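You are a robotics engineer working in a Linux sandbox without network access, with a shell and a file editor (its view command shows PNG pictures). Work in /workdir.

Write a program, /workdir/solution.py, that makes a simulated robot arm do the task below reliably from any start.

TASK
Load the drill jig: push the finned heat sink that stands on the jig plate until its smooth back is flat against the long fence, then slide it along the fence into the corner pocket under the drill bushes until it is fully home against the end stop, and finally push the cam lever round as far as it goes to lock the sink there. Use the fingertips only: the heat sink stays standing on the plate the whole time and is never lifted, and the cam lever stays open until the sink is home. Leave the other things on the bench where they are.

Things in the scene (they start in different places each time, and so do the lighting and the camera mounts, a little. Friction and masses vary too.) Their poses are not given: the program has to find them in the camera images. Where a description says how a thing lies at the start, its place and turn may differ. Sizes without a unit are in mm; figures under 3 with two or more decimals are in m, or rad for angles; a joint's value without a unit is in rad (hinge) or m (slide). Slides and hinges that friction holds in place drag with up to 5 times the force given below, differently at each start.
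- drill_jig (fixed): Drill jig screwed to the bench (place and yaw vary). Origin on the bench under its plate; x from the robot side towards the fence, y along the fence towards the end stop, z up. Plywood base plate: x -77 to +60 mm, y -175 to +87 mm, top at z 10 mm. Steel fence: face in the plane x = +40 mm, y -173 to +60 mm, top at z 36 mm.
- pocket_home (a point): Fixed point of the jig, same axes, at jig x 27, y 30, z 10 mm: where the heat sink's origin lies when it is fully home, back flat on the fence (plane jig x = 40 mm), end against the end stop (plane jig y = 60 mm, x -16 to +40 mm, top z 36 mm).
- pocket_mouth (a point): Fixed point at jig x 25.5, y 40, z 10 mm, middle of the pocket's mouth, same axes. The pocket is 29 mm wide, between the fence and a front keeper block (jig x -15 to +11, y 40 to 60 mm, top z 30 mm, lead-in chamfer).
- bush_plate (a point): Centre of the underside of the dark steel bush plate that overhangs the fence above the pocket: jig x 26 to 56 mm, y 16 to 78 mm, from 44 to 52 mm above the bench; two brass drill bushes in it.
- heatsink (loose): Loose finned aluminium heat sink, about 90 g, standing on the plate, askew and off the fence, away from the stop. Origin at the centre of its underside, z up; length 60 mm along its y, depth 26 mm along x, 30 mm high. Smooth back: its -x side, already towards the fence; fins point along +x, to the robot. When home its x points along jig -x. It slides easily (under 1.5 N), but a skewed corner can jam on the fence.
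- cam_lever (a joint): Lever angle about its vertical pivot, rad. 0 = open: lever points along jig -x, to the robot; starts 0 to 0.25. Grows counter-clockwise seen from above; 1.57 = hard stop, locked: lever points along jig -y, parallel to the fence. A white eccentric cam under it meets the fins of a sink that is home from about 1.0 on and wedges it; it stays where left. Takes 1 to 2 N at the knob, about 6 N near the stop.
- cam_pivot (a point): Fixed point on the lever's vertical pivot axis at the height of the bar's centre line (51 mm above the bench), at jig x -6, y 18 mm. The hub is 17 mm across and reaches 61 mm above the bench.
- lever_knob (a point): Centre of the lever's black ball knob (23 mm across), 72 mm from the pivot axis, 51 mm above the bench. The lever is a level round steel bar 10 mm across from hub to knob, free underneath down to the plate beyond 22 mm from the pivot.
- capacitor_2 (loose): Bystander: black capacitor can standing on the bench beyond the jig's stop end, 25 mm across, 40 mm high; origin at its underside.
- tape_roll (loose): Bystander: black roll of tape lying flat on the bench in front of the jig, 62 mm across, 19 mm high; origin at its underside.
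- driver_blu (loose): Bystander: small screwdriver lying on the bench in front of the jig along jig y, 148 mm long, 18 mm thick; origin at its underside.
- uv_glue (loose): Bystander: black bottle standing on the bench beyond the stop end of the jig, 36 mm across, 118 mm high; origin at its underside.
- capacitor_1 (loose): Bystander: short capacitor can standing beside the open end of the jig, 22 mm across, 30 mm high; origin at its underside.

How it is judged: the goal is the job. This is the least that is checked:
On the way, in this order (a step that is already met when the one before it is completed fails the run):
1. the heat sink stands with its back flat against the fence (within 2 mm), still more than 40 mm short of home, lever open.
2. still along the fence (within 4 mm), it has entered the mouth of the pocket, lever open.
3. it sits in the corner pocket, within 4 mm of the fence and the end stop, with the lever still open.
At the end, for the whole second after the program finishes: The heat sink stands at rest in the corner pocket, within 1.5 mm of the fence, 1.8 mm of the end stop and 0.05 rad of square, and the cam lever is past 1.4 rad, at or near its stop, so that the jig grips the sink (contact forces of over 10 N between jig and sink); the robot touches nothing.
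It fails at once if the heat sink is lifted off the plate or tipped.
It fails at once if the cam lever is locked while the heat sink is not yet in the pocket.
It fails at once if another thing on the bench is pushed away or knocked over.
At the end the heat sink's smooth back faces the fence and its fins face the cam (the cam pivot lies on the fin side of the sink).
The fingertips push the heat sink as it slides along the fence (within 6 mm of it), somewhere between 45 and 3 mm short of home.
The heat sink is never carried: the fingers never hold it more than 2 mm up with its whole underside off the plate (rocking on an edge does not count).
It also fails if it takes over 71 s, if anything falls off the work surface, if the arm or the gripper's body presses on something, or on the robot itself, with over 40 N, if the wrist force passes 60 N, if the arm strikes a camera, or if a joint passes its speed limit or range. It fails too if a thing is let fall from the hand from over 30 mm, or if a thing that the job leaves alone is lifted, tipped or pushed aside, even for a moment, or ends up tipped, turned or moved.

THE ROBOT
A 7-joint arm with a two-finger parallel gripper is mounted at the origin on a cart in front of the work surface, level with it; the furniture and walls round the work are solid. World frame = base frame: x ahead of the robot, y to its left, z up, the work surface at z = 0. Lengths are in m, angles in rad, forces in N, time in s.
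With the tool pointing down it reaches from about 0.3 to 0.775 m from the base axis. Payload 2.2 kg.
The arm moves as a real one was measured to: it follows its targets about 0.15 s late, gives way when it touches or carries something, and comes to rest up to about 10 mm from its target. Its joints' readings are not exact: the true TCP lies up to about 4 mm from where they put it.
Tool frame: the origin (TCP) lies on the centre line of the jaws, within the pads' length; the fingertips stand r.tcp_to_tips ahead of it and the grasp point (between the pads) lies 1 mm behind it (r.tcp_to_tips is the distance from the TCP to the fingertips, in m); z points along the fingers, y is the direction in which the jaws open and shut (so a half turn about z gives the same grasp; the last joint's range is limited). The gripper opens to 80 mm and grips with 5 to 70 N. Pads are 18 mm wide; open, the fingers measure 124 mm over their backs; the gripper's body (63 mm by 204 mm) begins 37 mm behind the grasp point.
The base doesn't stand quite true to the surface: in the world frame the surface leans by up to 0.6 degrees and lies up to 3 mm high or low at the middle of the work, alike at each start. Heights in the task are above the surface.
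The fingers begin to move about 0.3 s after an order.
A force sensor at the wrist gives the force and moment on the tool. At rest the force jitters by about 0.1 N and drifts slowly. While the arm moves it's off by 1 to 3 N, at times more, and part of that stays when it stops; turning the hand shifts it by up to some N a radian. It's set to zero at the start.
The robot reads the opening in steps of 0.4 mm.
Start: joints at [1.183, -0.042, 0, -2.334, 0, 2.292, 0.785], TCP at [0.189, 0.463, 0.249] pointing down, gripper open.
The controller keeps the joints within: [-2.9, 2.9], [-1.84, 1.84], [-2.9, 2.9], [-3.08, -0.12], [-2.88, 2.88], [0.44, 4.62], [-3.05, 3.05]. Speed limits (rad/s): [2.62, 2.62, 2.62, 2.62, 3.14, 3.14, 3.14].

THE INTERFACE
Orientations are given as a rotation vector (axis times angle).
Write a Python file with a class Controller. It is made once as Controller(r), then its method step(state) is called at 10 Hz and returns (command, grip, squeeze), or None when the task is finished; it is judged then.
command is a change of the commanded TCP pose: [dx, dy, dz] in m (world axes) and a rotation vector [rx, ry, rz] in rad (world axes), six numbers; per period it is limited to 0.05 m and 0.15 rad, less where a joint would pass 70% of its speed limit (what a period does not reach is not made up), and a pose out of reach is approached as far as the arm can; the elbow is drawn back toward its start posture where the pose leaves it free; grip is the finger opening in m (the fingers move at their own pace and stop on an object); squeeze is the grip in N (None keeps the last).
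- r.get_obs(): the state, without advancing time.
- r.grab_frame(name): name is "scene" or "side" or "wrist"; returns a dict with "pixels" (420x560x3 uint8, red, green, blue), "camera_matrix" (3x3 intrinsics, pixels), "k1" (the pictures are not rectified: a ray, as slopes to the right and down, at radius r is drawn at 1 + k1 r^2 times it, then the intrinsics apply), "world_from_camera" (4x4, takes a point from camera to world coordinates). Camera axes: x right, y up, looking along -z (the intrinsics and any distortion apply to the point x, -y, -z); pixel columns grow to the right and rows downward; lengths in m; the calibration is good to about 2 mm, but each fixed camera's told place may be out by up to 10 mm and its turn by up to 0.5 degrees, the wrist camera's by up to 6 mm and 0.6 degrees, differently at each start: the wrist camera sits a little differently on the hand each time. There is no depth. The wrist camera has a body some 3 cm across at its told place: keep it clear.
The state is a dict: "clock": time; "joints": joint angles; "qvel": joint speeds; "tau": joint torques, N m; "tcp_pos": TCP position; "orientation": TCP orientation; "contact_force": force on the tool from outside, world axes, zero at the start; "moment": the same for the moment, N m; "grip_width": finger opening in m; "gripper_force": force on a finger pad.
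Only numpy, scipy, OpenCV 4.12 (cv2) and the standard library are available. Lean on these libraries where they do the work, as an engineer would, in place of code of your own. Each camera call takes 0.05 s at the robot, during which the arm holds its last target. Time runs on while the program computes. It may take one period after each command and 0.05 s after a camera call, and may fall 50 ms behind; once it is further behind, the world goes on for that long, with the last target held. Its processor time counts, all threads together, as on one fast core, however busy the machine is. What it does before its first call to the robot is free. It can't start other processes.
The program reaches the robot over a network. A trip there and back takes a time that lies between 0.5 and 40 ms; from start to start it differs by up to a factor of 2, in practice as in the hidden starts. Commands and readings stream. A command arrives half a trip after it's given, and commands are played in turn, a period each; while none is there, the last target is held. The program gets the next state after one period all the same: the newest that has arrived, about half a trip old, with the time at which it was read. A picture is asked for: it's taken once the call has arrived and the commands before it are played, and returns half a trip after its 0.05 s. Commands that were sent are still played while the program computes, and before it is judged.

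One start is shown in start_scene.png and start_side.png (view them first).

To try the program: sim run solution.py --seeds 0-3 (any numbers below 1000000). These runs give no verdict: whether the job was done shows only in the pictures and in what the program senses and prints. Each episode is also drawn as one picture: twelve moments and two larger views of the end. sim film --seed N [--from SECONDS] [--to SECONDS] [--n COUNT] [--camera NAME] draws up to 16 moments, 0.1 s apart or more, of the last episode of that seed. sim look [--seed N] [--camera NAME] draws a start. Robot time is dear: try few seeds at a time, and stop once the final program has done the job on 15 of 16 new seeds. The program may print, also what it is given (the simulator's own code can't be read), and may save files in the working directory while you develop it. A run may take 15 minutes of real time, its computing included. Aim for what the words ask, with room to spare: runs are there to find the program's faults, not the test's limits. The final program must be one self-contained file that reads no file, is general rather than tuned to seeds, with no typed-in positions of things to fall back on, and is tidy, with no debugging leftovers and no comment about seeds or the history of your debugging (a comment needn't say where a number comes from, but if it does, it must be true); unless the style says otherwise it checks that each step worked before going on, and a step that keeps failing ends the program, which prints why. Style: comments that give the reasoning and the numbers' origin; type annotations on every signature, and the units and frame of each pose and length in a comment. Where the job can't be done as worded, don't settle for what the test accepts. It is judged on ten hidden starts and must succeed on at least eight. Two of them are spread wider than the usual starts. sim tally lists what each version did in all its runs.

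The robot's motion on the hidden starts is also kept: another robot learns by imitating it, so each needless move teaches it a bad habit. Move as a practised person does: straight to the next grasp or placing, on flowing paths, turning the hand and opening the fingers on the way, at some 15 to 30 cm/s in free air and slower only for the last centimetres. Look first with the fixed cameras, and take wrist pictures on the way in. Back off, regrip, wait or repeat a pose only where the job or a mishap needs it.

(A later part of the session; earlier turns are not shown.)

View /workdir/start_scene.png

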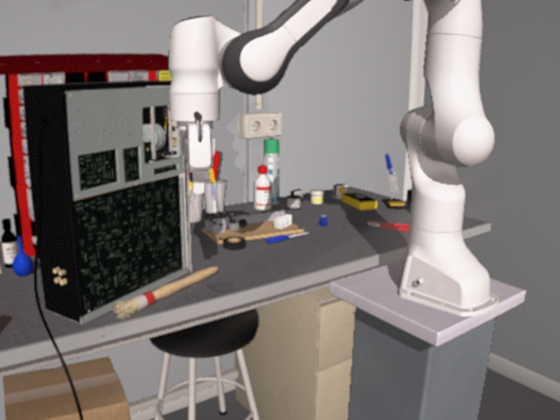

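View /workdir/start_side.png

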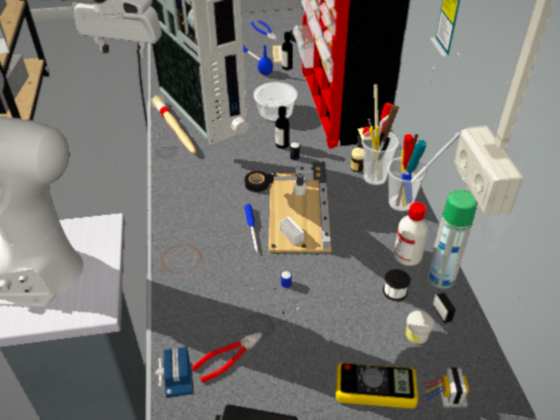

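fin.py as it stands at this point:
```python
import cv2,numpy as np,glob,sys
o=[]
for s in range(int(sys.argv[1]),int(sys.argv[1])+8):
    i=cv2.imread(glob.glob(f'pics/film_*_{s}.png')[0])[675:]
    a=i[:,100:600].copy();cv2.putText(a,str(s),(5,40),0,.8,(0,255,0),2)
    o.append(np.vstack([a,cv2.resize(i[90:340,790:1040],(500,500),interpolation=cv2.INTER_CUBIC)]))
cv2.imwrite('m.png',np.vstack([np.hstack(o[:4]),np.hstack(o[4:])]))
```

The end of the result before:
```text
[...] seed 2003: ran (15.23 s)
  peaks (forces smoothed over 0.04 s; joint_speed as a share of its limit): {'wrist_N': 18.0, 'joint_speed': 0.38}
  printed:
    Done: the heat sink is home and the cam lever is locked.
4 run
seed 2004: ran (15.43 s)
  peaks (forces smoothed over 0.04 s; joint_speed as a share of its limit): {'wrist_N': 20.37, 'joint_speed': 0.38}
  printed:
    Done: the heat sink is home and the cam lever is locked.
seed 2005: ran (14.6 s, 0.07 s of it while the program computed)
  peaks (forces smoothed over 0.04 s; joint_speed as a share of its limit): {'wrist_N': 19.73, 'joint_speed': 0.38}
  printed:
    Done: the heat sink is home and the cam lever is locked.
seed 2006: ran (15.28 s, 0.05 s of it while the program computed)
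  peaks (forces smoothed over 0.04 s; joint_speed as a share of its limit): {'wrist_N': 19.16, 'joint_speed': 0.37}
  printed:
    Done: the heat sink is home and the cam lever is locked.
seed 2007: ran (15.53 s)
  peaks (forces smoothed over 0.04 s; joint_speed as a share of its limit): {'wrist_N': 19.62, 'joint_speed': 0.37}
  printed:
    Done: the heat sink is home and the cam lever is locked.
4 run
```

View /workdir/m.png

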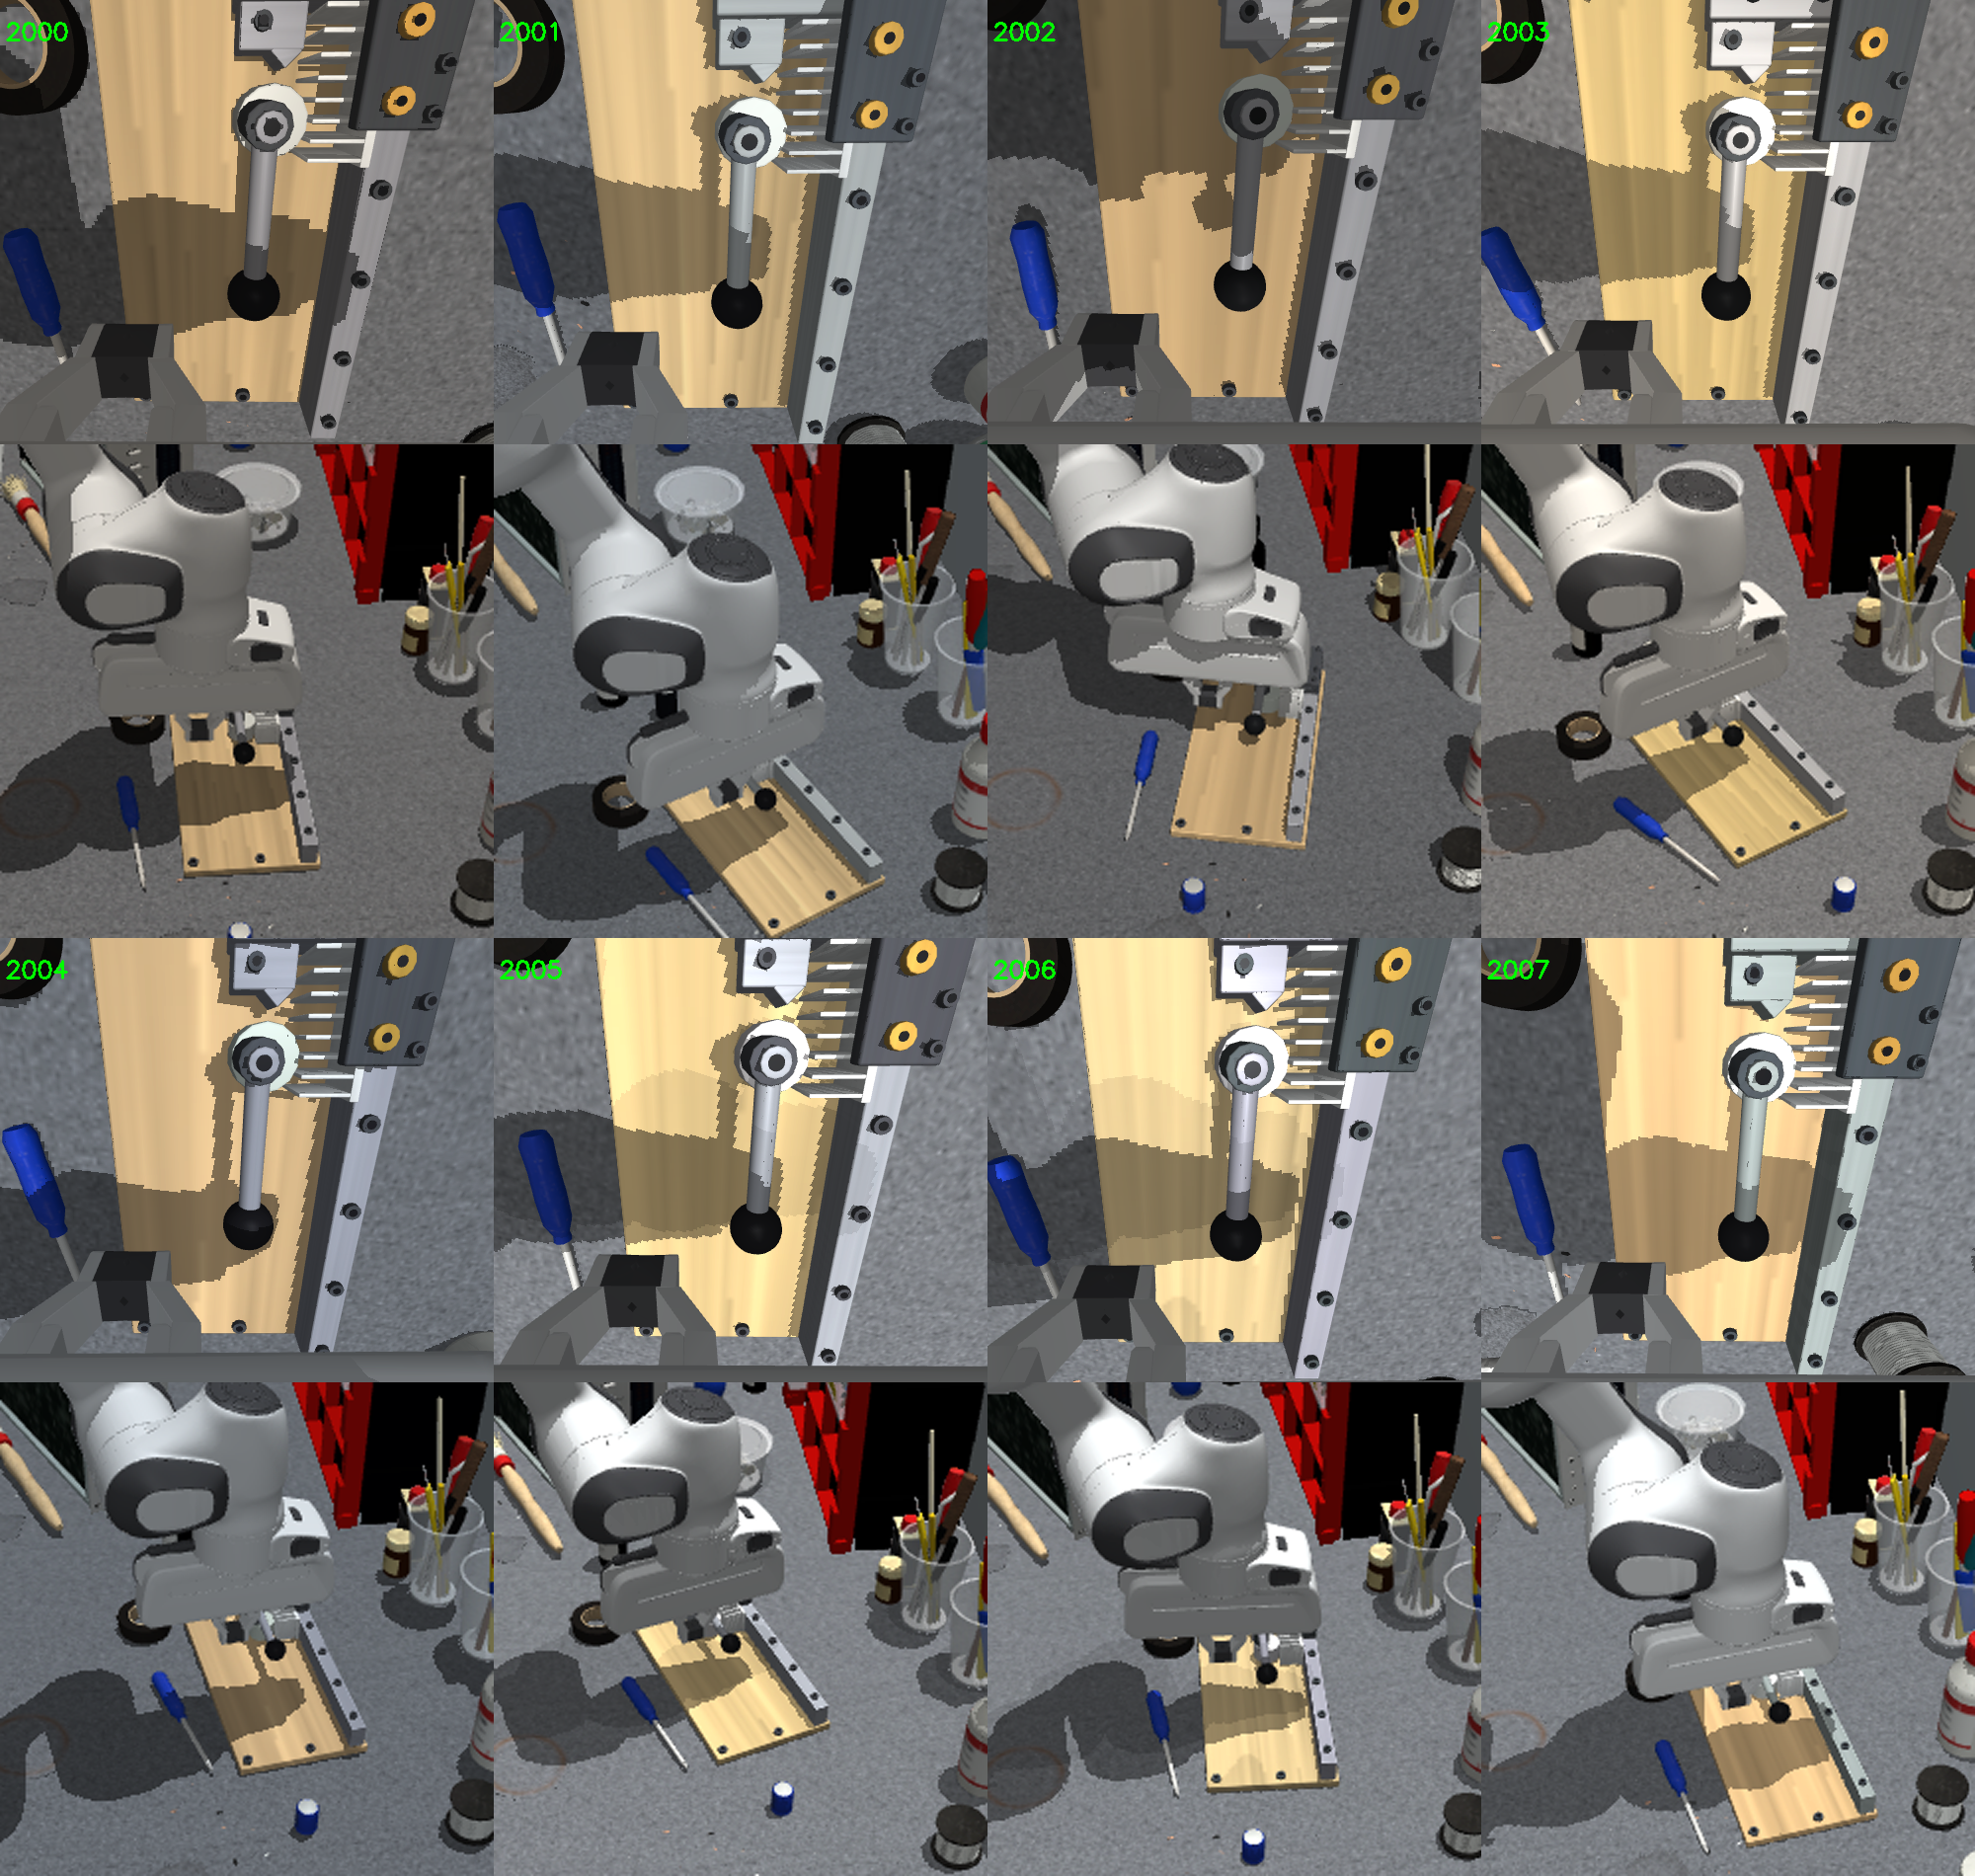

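```bash
cd /workdir; sim run solution.py --seeds 2008-2011 | grep -v drawn; sim run solution.py --seeds 2012-2015 | grep -v drawn; python3 fin.py 2008
for s in $(seq 2000 2015); do p=$(sim film --seed $s --n 2 --from 0 --camera scene | awk '{print $2}'); cp $p /tmp/f$s.png; done; python3 -c "
import cv2,numpy as np
o=[]
for s in range(2000,2016):
    i=cv2.imread(f'/tmp/f{s}.png');h,w=i.shape[:2];w//=2
    c=[cv2.resize(i[int(.42*h):int(.64*h),k*w+int(.3*w):k*w+int(.62*w)],(480,250),interpolation=cv2.INTER_CUBIC) for k in(0,1)];o.append(np.vstack(c))
print(i.shape);cv2.imwrite('m2.png',np.vstack([np.hstack(o[i:i+4]) for i in range(0,16,4)]))"; sim tally | tail -8
```

View /workdir/m.png

View /workdir/m2.png

```text
seed 2008: ran (14.67 s, 0.05 s of it while the program computed)
  peaks (forces smoothed over 0.04 s; joint_speed as a share of its limit): {'wrist_N': 18.84, 'joint_speed': 0.38}
  printed:
    Done: the heat sink is home and the cam lever is locked.
seed 2009: ran (15.43 s)
  peaks (forces smoothed over 0.04 s; joint_speed as a share of its limit): {'wrist_N': 19.74, 'joint_speed': 0.38}
  printed:
    Done: the heat sink is home and the cam lever is locked.
seed 2010: ran (15.34 s, 0.11 s of it while the program computed)
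  peaks (forces smoothed over 0.04 s; joint_speed as a share of its limit): {'wrist_N': 17.59, 'joint_speed': 0.38}
  printed:
    Done: the heat sink is home and the cam lever is locked.
seed 2011: ran (14.93 s)
  peaks (forces smoothed over 0.04 s; joint_speed as a share of its limit): {'wrist_N': 17.79, 'joint_speed': 0.37}
  printed:
    Done: the heat sink is home and the cam lever is locked.
4 run
seed 2012: ran (15.93 s)
  peaks (forces smoothed over 0.04 s; joint_speed as a share of its limit): {'wrist_N': 19.98, 'joint_speed': 0.38}
  printed:
    Done: the heat sink is home and the cam lever is locked.
seed 2013: ran (15.0 s, 0.07 s of it while the program computed)
  peaks (forces smoothed over 0.04 s; joint_speed as a share of its limit): {'wrist_N': 18.62, 'joint_speed': 0.37}
  printed:
    Done: the heat sink is home and the cam lever is locked.
seed 2014: ran (15.23 s)
  peaks (forces smoothed over 0.04 s; joint_speed as a share of its limit): {'wrist_N': 19.53, 'joint_speed': 0.38}
  printed:
    Done: the heat sink is home and the cam lever is locked.
seed 2015: ran (15.03 s)
  peaks (forces smoothed over 0.04 s; joint_speed as a share of its limit): {'wrist_N': 18.15, 'joint_speed': 0.38}
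  printed:
    Done: the heat sink is home and the cam lever is locked.
4 run
(450, 1200, 3)
version 7, dev.py: 1 runs, on seeds 2; peak wrist force 21 N, highest fall 0 mm, largest shift of a thing to be left alone 0 mm
version 8, f1.py: 1 runs, on seeds 5; peak wrist force 20 N, highest fall 0 mm, largest shift of a thing to be left alone 0 mm
version 9, dev.py: 4 runs, on seeds 42,50,59,70; peak wrist force 29 N, highest fall 0 mm, largest shift of a thing to be left alone 0 mm
version 10, dev.py: 2 runs, on seeds 50,59; peak wrist force 19 N, highest fall 0 mm, largest shift of a thing to be left alone 0 mm
version 11, solution.py: 8 runs, on seeds 1000-1007; peak wrist force 20 N, highest fall 0 mm, largest shift of a thing to be left alone 0 mm
version 12, dev.py: 1 runs, on seeds 1007; peak wrist force 3 N, highest fall 0 mm, largest shift of a thing to be left alone 0 mm
version 13, dev.py: 4 runs, on seeds 50,52,59,1007; peak wrist force 19 N, highest fall 0 mm, largest shift of a thing to be left alone 0 mm
version 14, solution.py as it stands: 16 runs, on seeds 2000-2015; peak wrist force 20 N, highest fall 0 mm, largest shift of a thing to be left alone 0 mm
```

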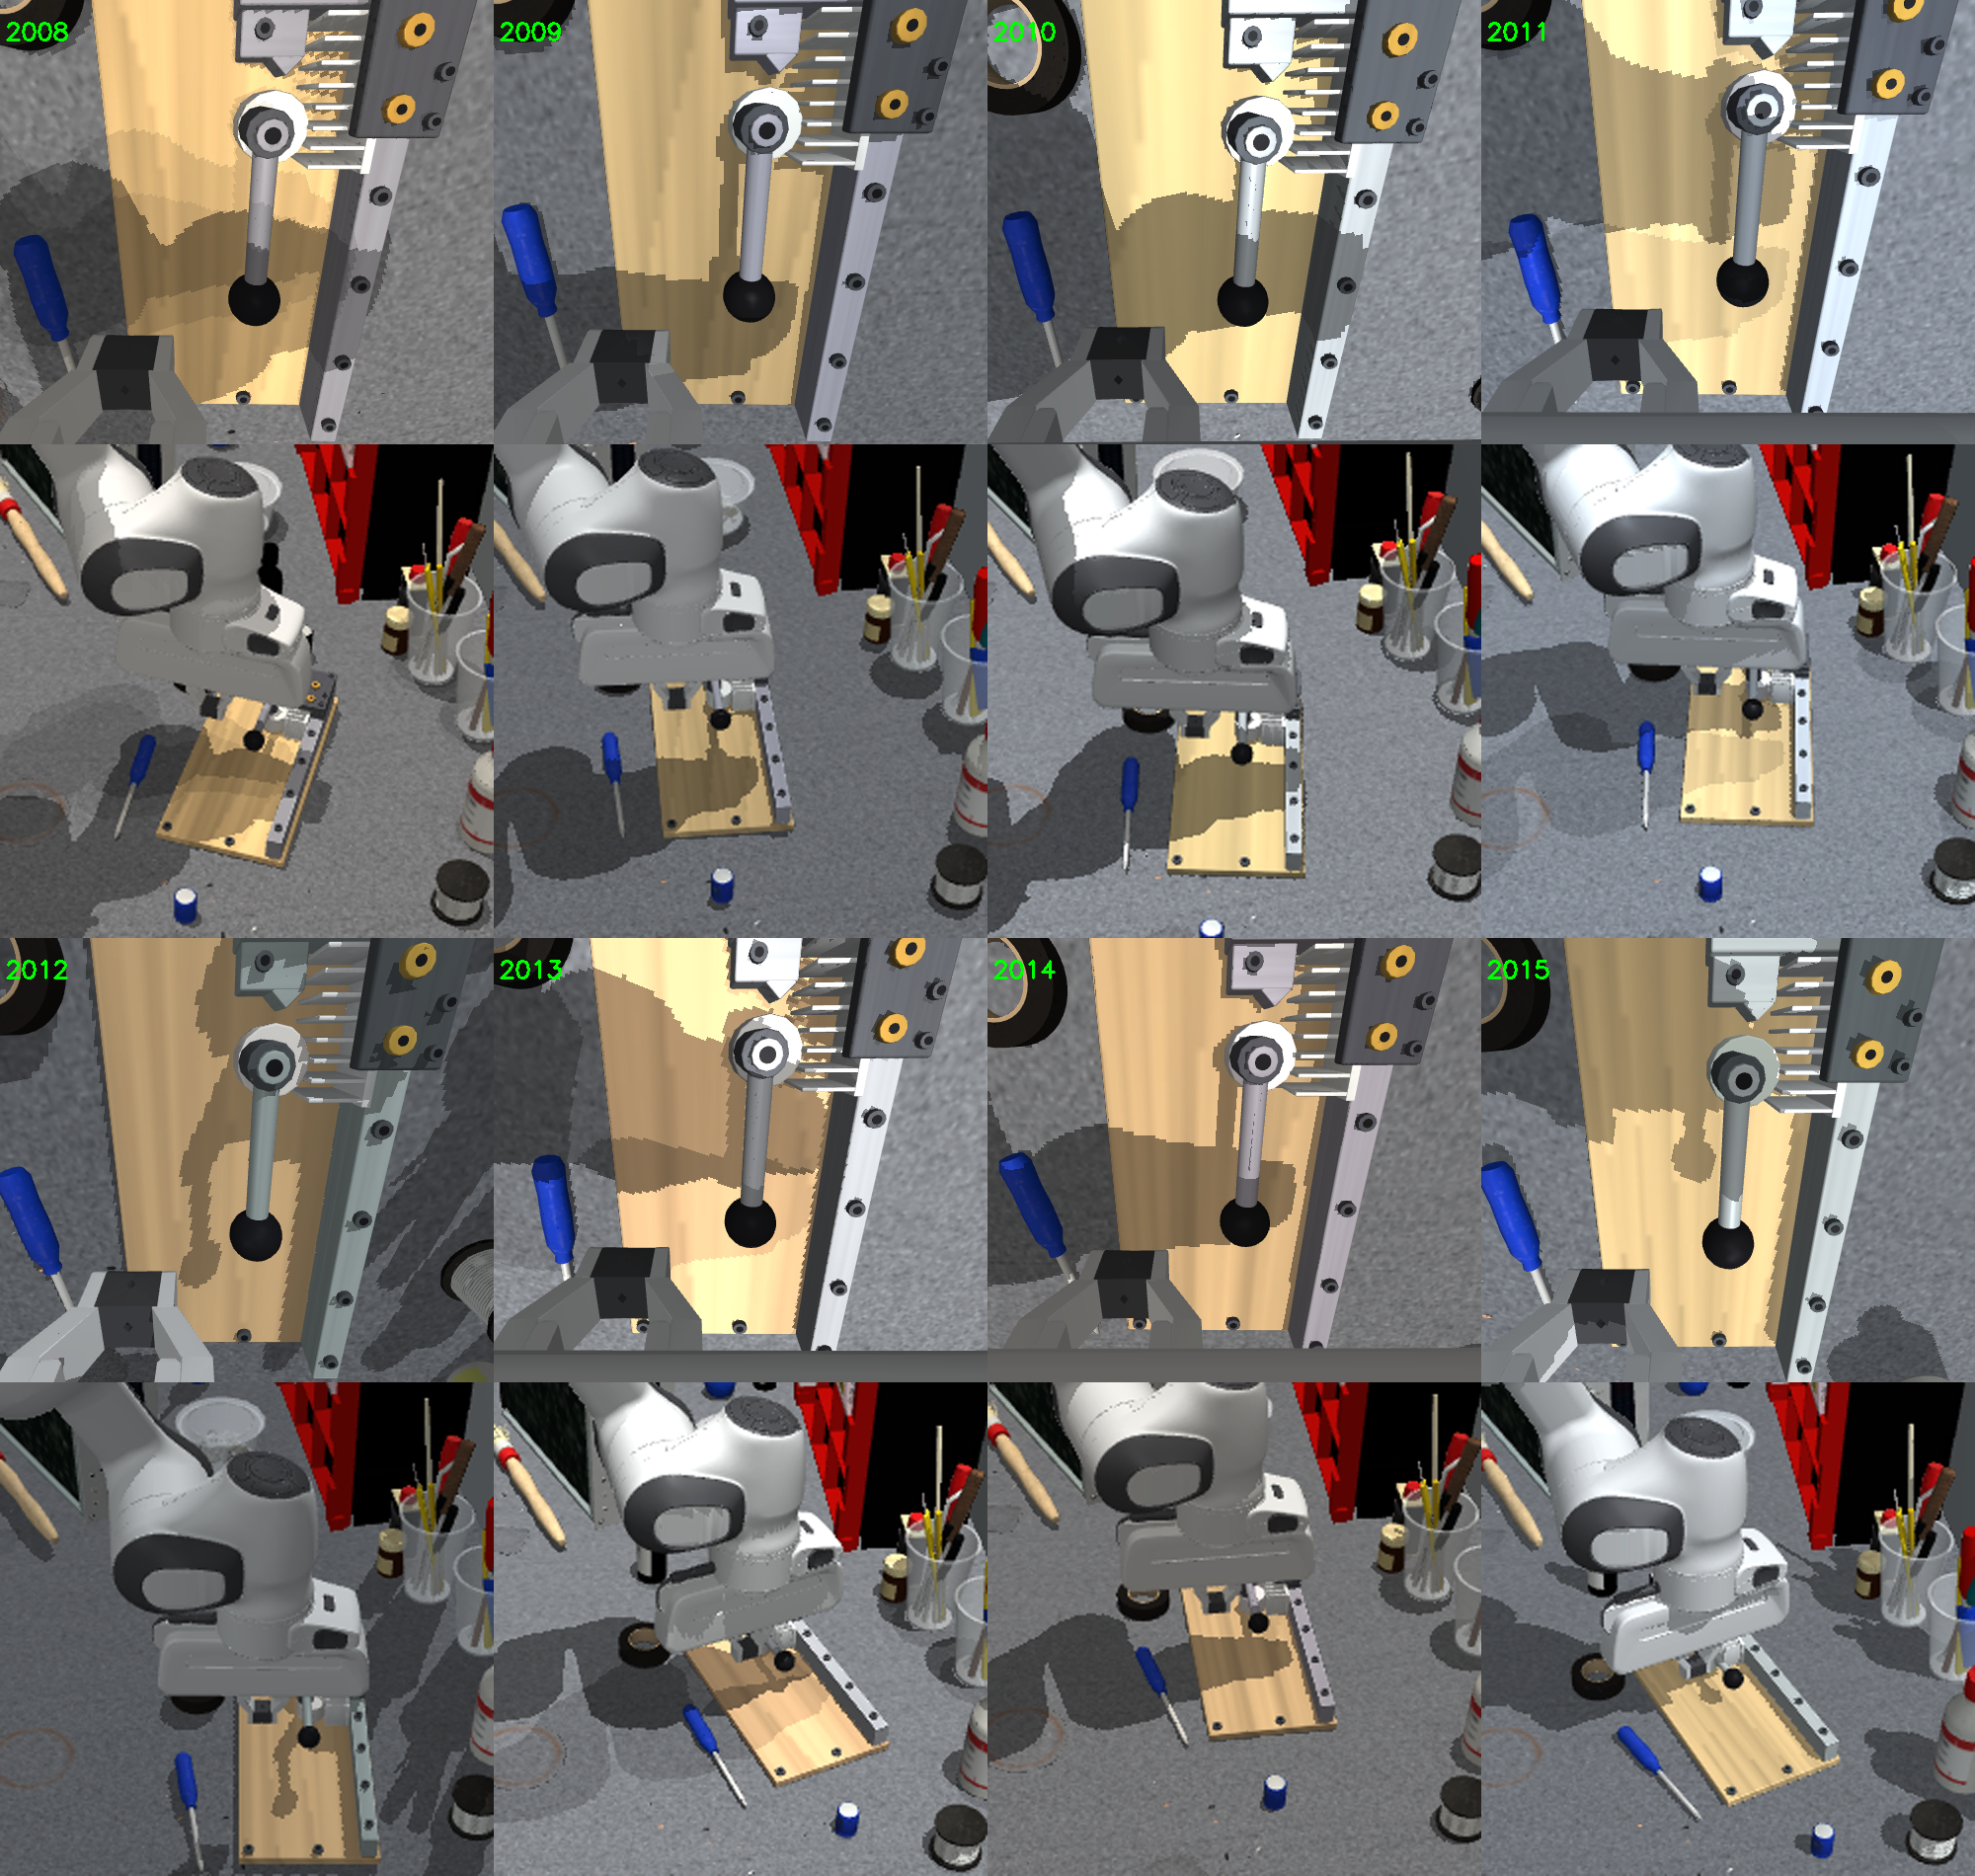

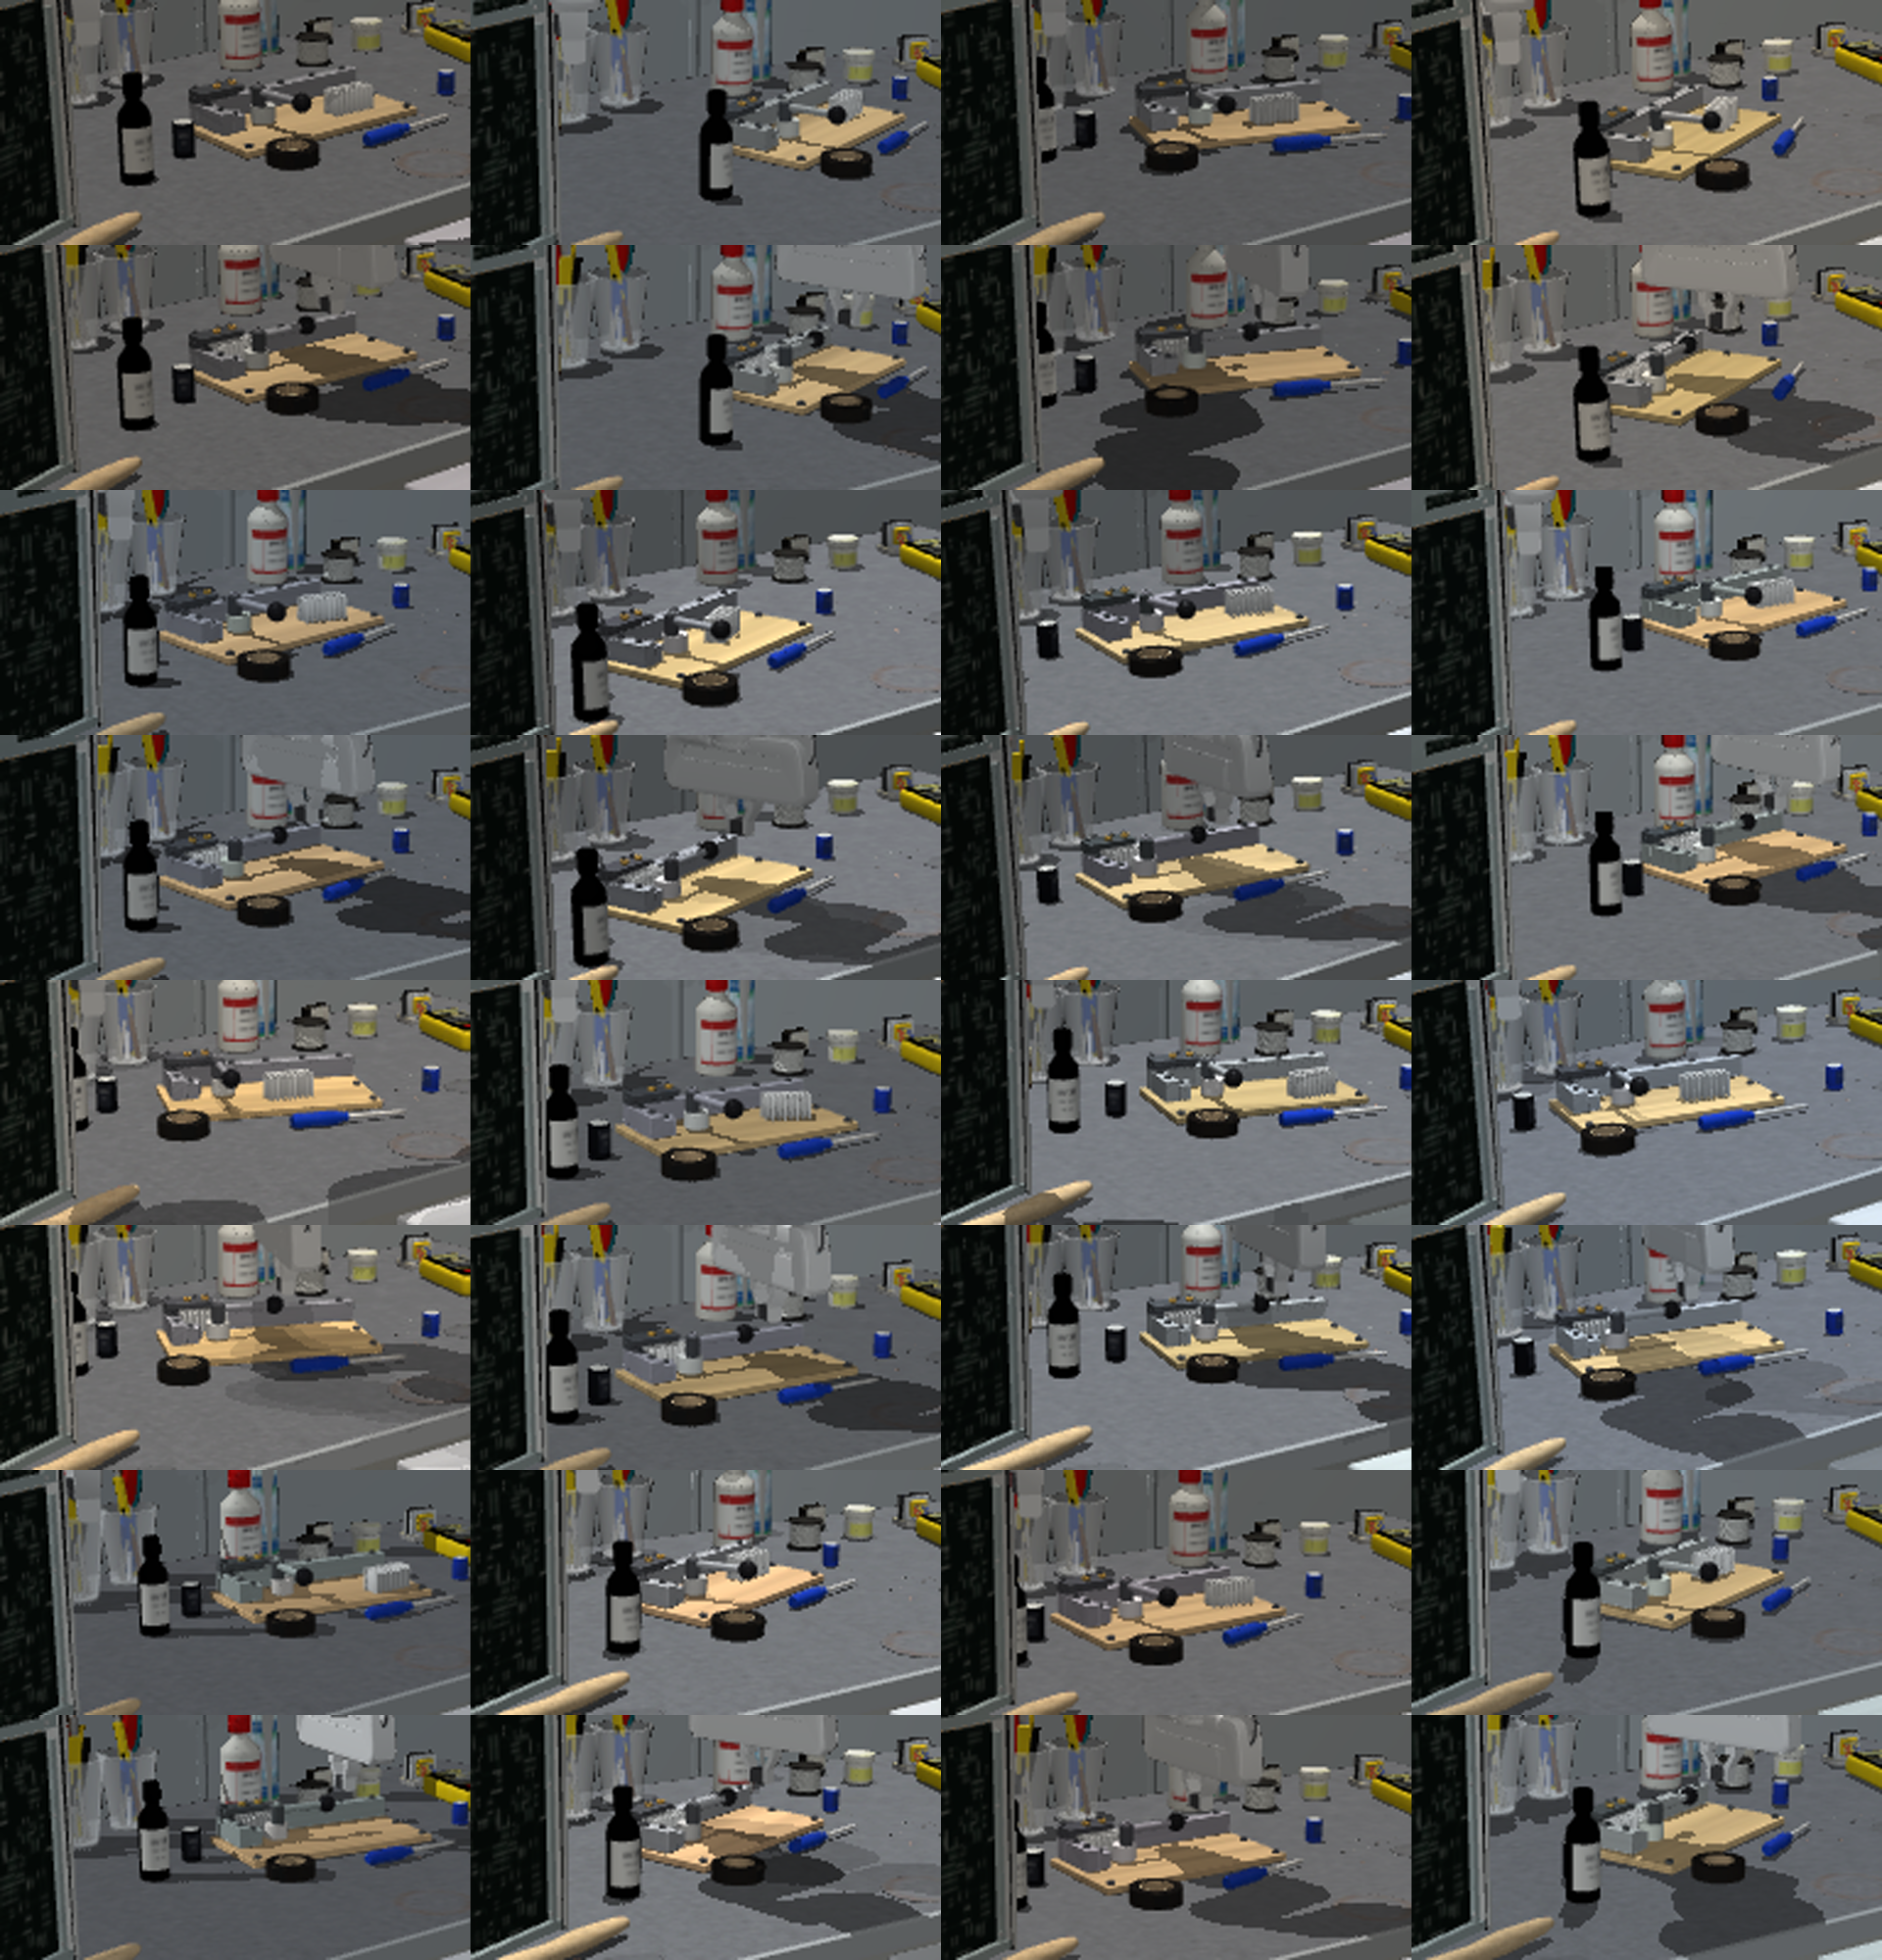

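```bash
cd /workdir; sim tally; mkdir -p /tmp/dev && mv d w sd *.sh m.png m2.png __pycache__ $(ls *.py | grep -v '^solution.py$') /tmp/dev/; ls; md5sum solution.py
```

```text
versions 1-2: 5 runs
version 3, dev.py: 1 runs, on seeds 0; peak wrist force 23 N, highest fall 3 mm, largest shift of a thing to be left alone 0 mm
version 4, dev.py: 1 runs, on seeds 0; peak wrist force 21 N, highest fall 0 mm, largest shift of a thing to be left alone 0 mm
version 5, dev.py: 4 runs, on seeds 1-4; peak wrist force 22 N, highest fall 0 mm, largest shift of a thing to be left alone 0 mm
version 6, dev.py: 4 runs, on seeds 40,42,59,65; peak wrist force 23 N, highest fall 0 mm, largest shift of a thing to be left alone 0 mm
version 7, dev.py: 1 runs, on seeds 2; peak wrist force 21 N, highest fall 0 mm, largest shift of a thing to be left alone 0 mm
version 8, f1.py: 1 runs, on seeds 5; peak wrist force 20 N, highest fall 0 mm, largest shift of a thing to be left alone 0 mm
version 9, dev.py: 4 runs, on seeds 42,50,59,70; peak wrist force 29 N, highest fall 0 mm, largest shift of a thing to be left alone 0 mm
version 10, dev.py: 2 runs, on seeds 50,59; peak wrist force 19 N, highest fall 0 mm, largest shift of a thing to be left alone 0 mm
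version 11, solution.py: 8 runs, on seeds 1000-1007; peak wrist force 20 N, highest fall 0 mm, largest shift of a thing to be left alone 0 mm
version 12, dev.py: 1 runs, on seeds 1007; peak wrist force 3 N, highest fall 0 mm, largest shift of a thing to be left alone 0 mm
version 13, dev.py: 4 runs, on seeds 50,52,59,1007; peak wrist force 19 N, highest fall 0 mm, largest shift of a thing to be left alone 0 mm
version 14, solution.py as it stands: 16 runs, on seeds 2000-2015; peak wrist force 20 N, highest fall 0 mm, largest shift of a thing to be left alone 0 mm
pics
solution.py
start_scene.png
start_side.png
5efd8b5b8d653c4045ee0db7860aec19  solution.py
mv: cannot stat '__pycache__': No such file or directory
```

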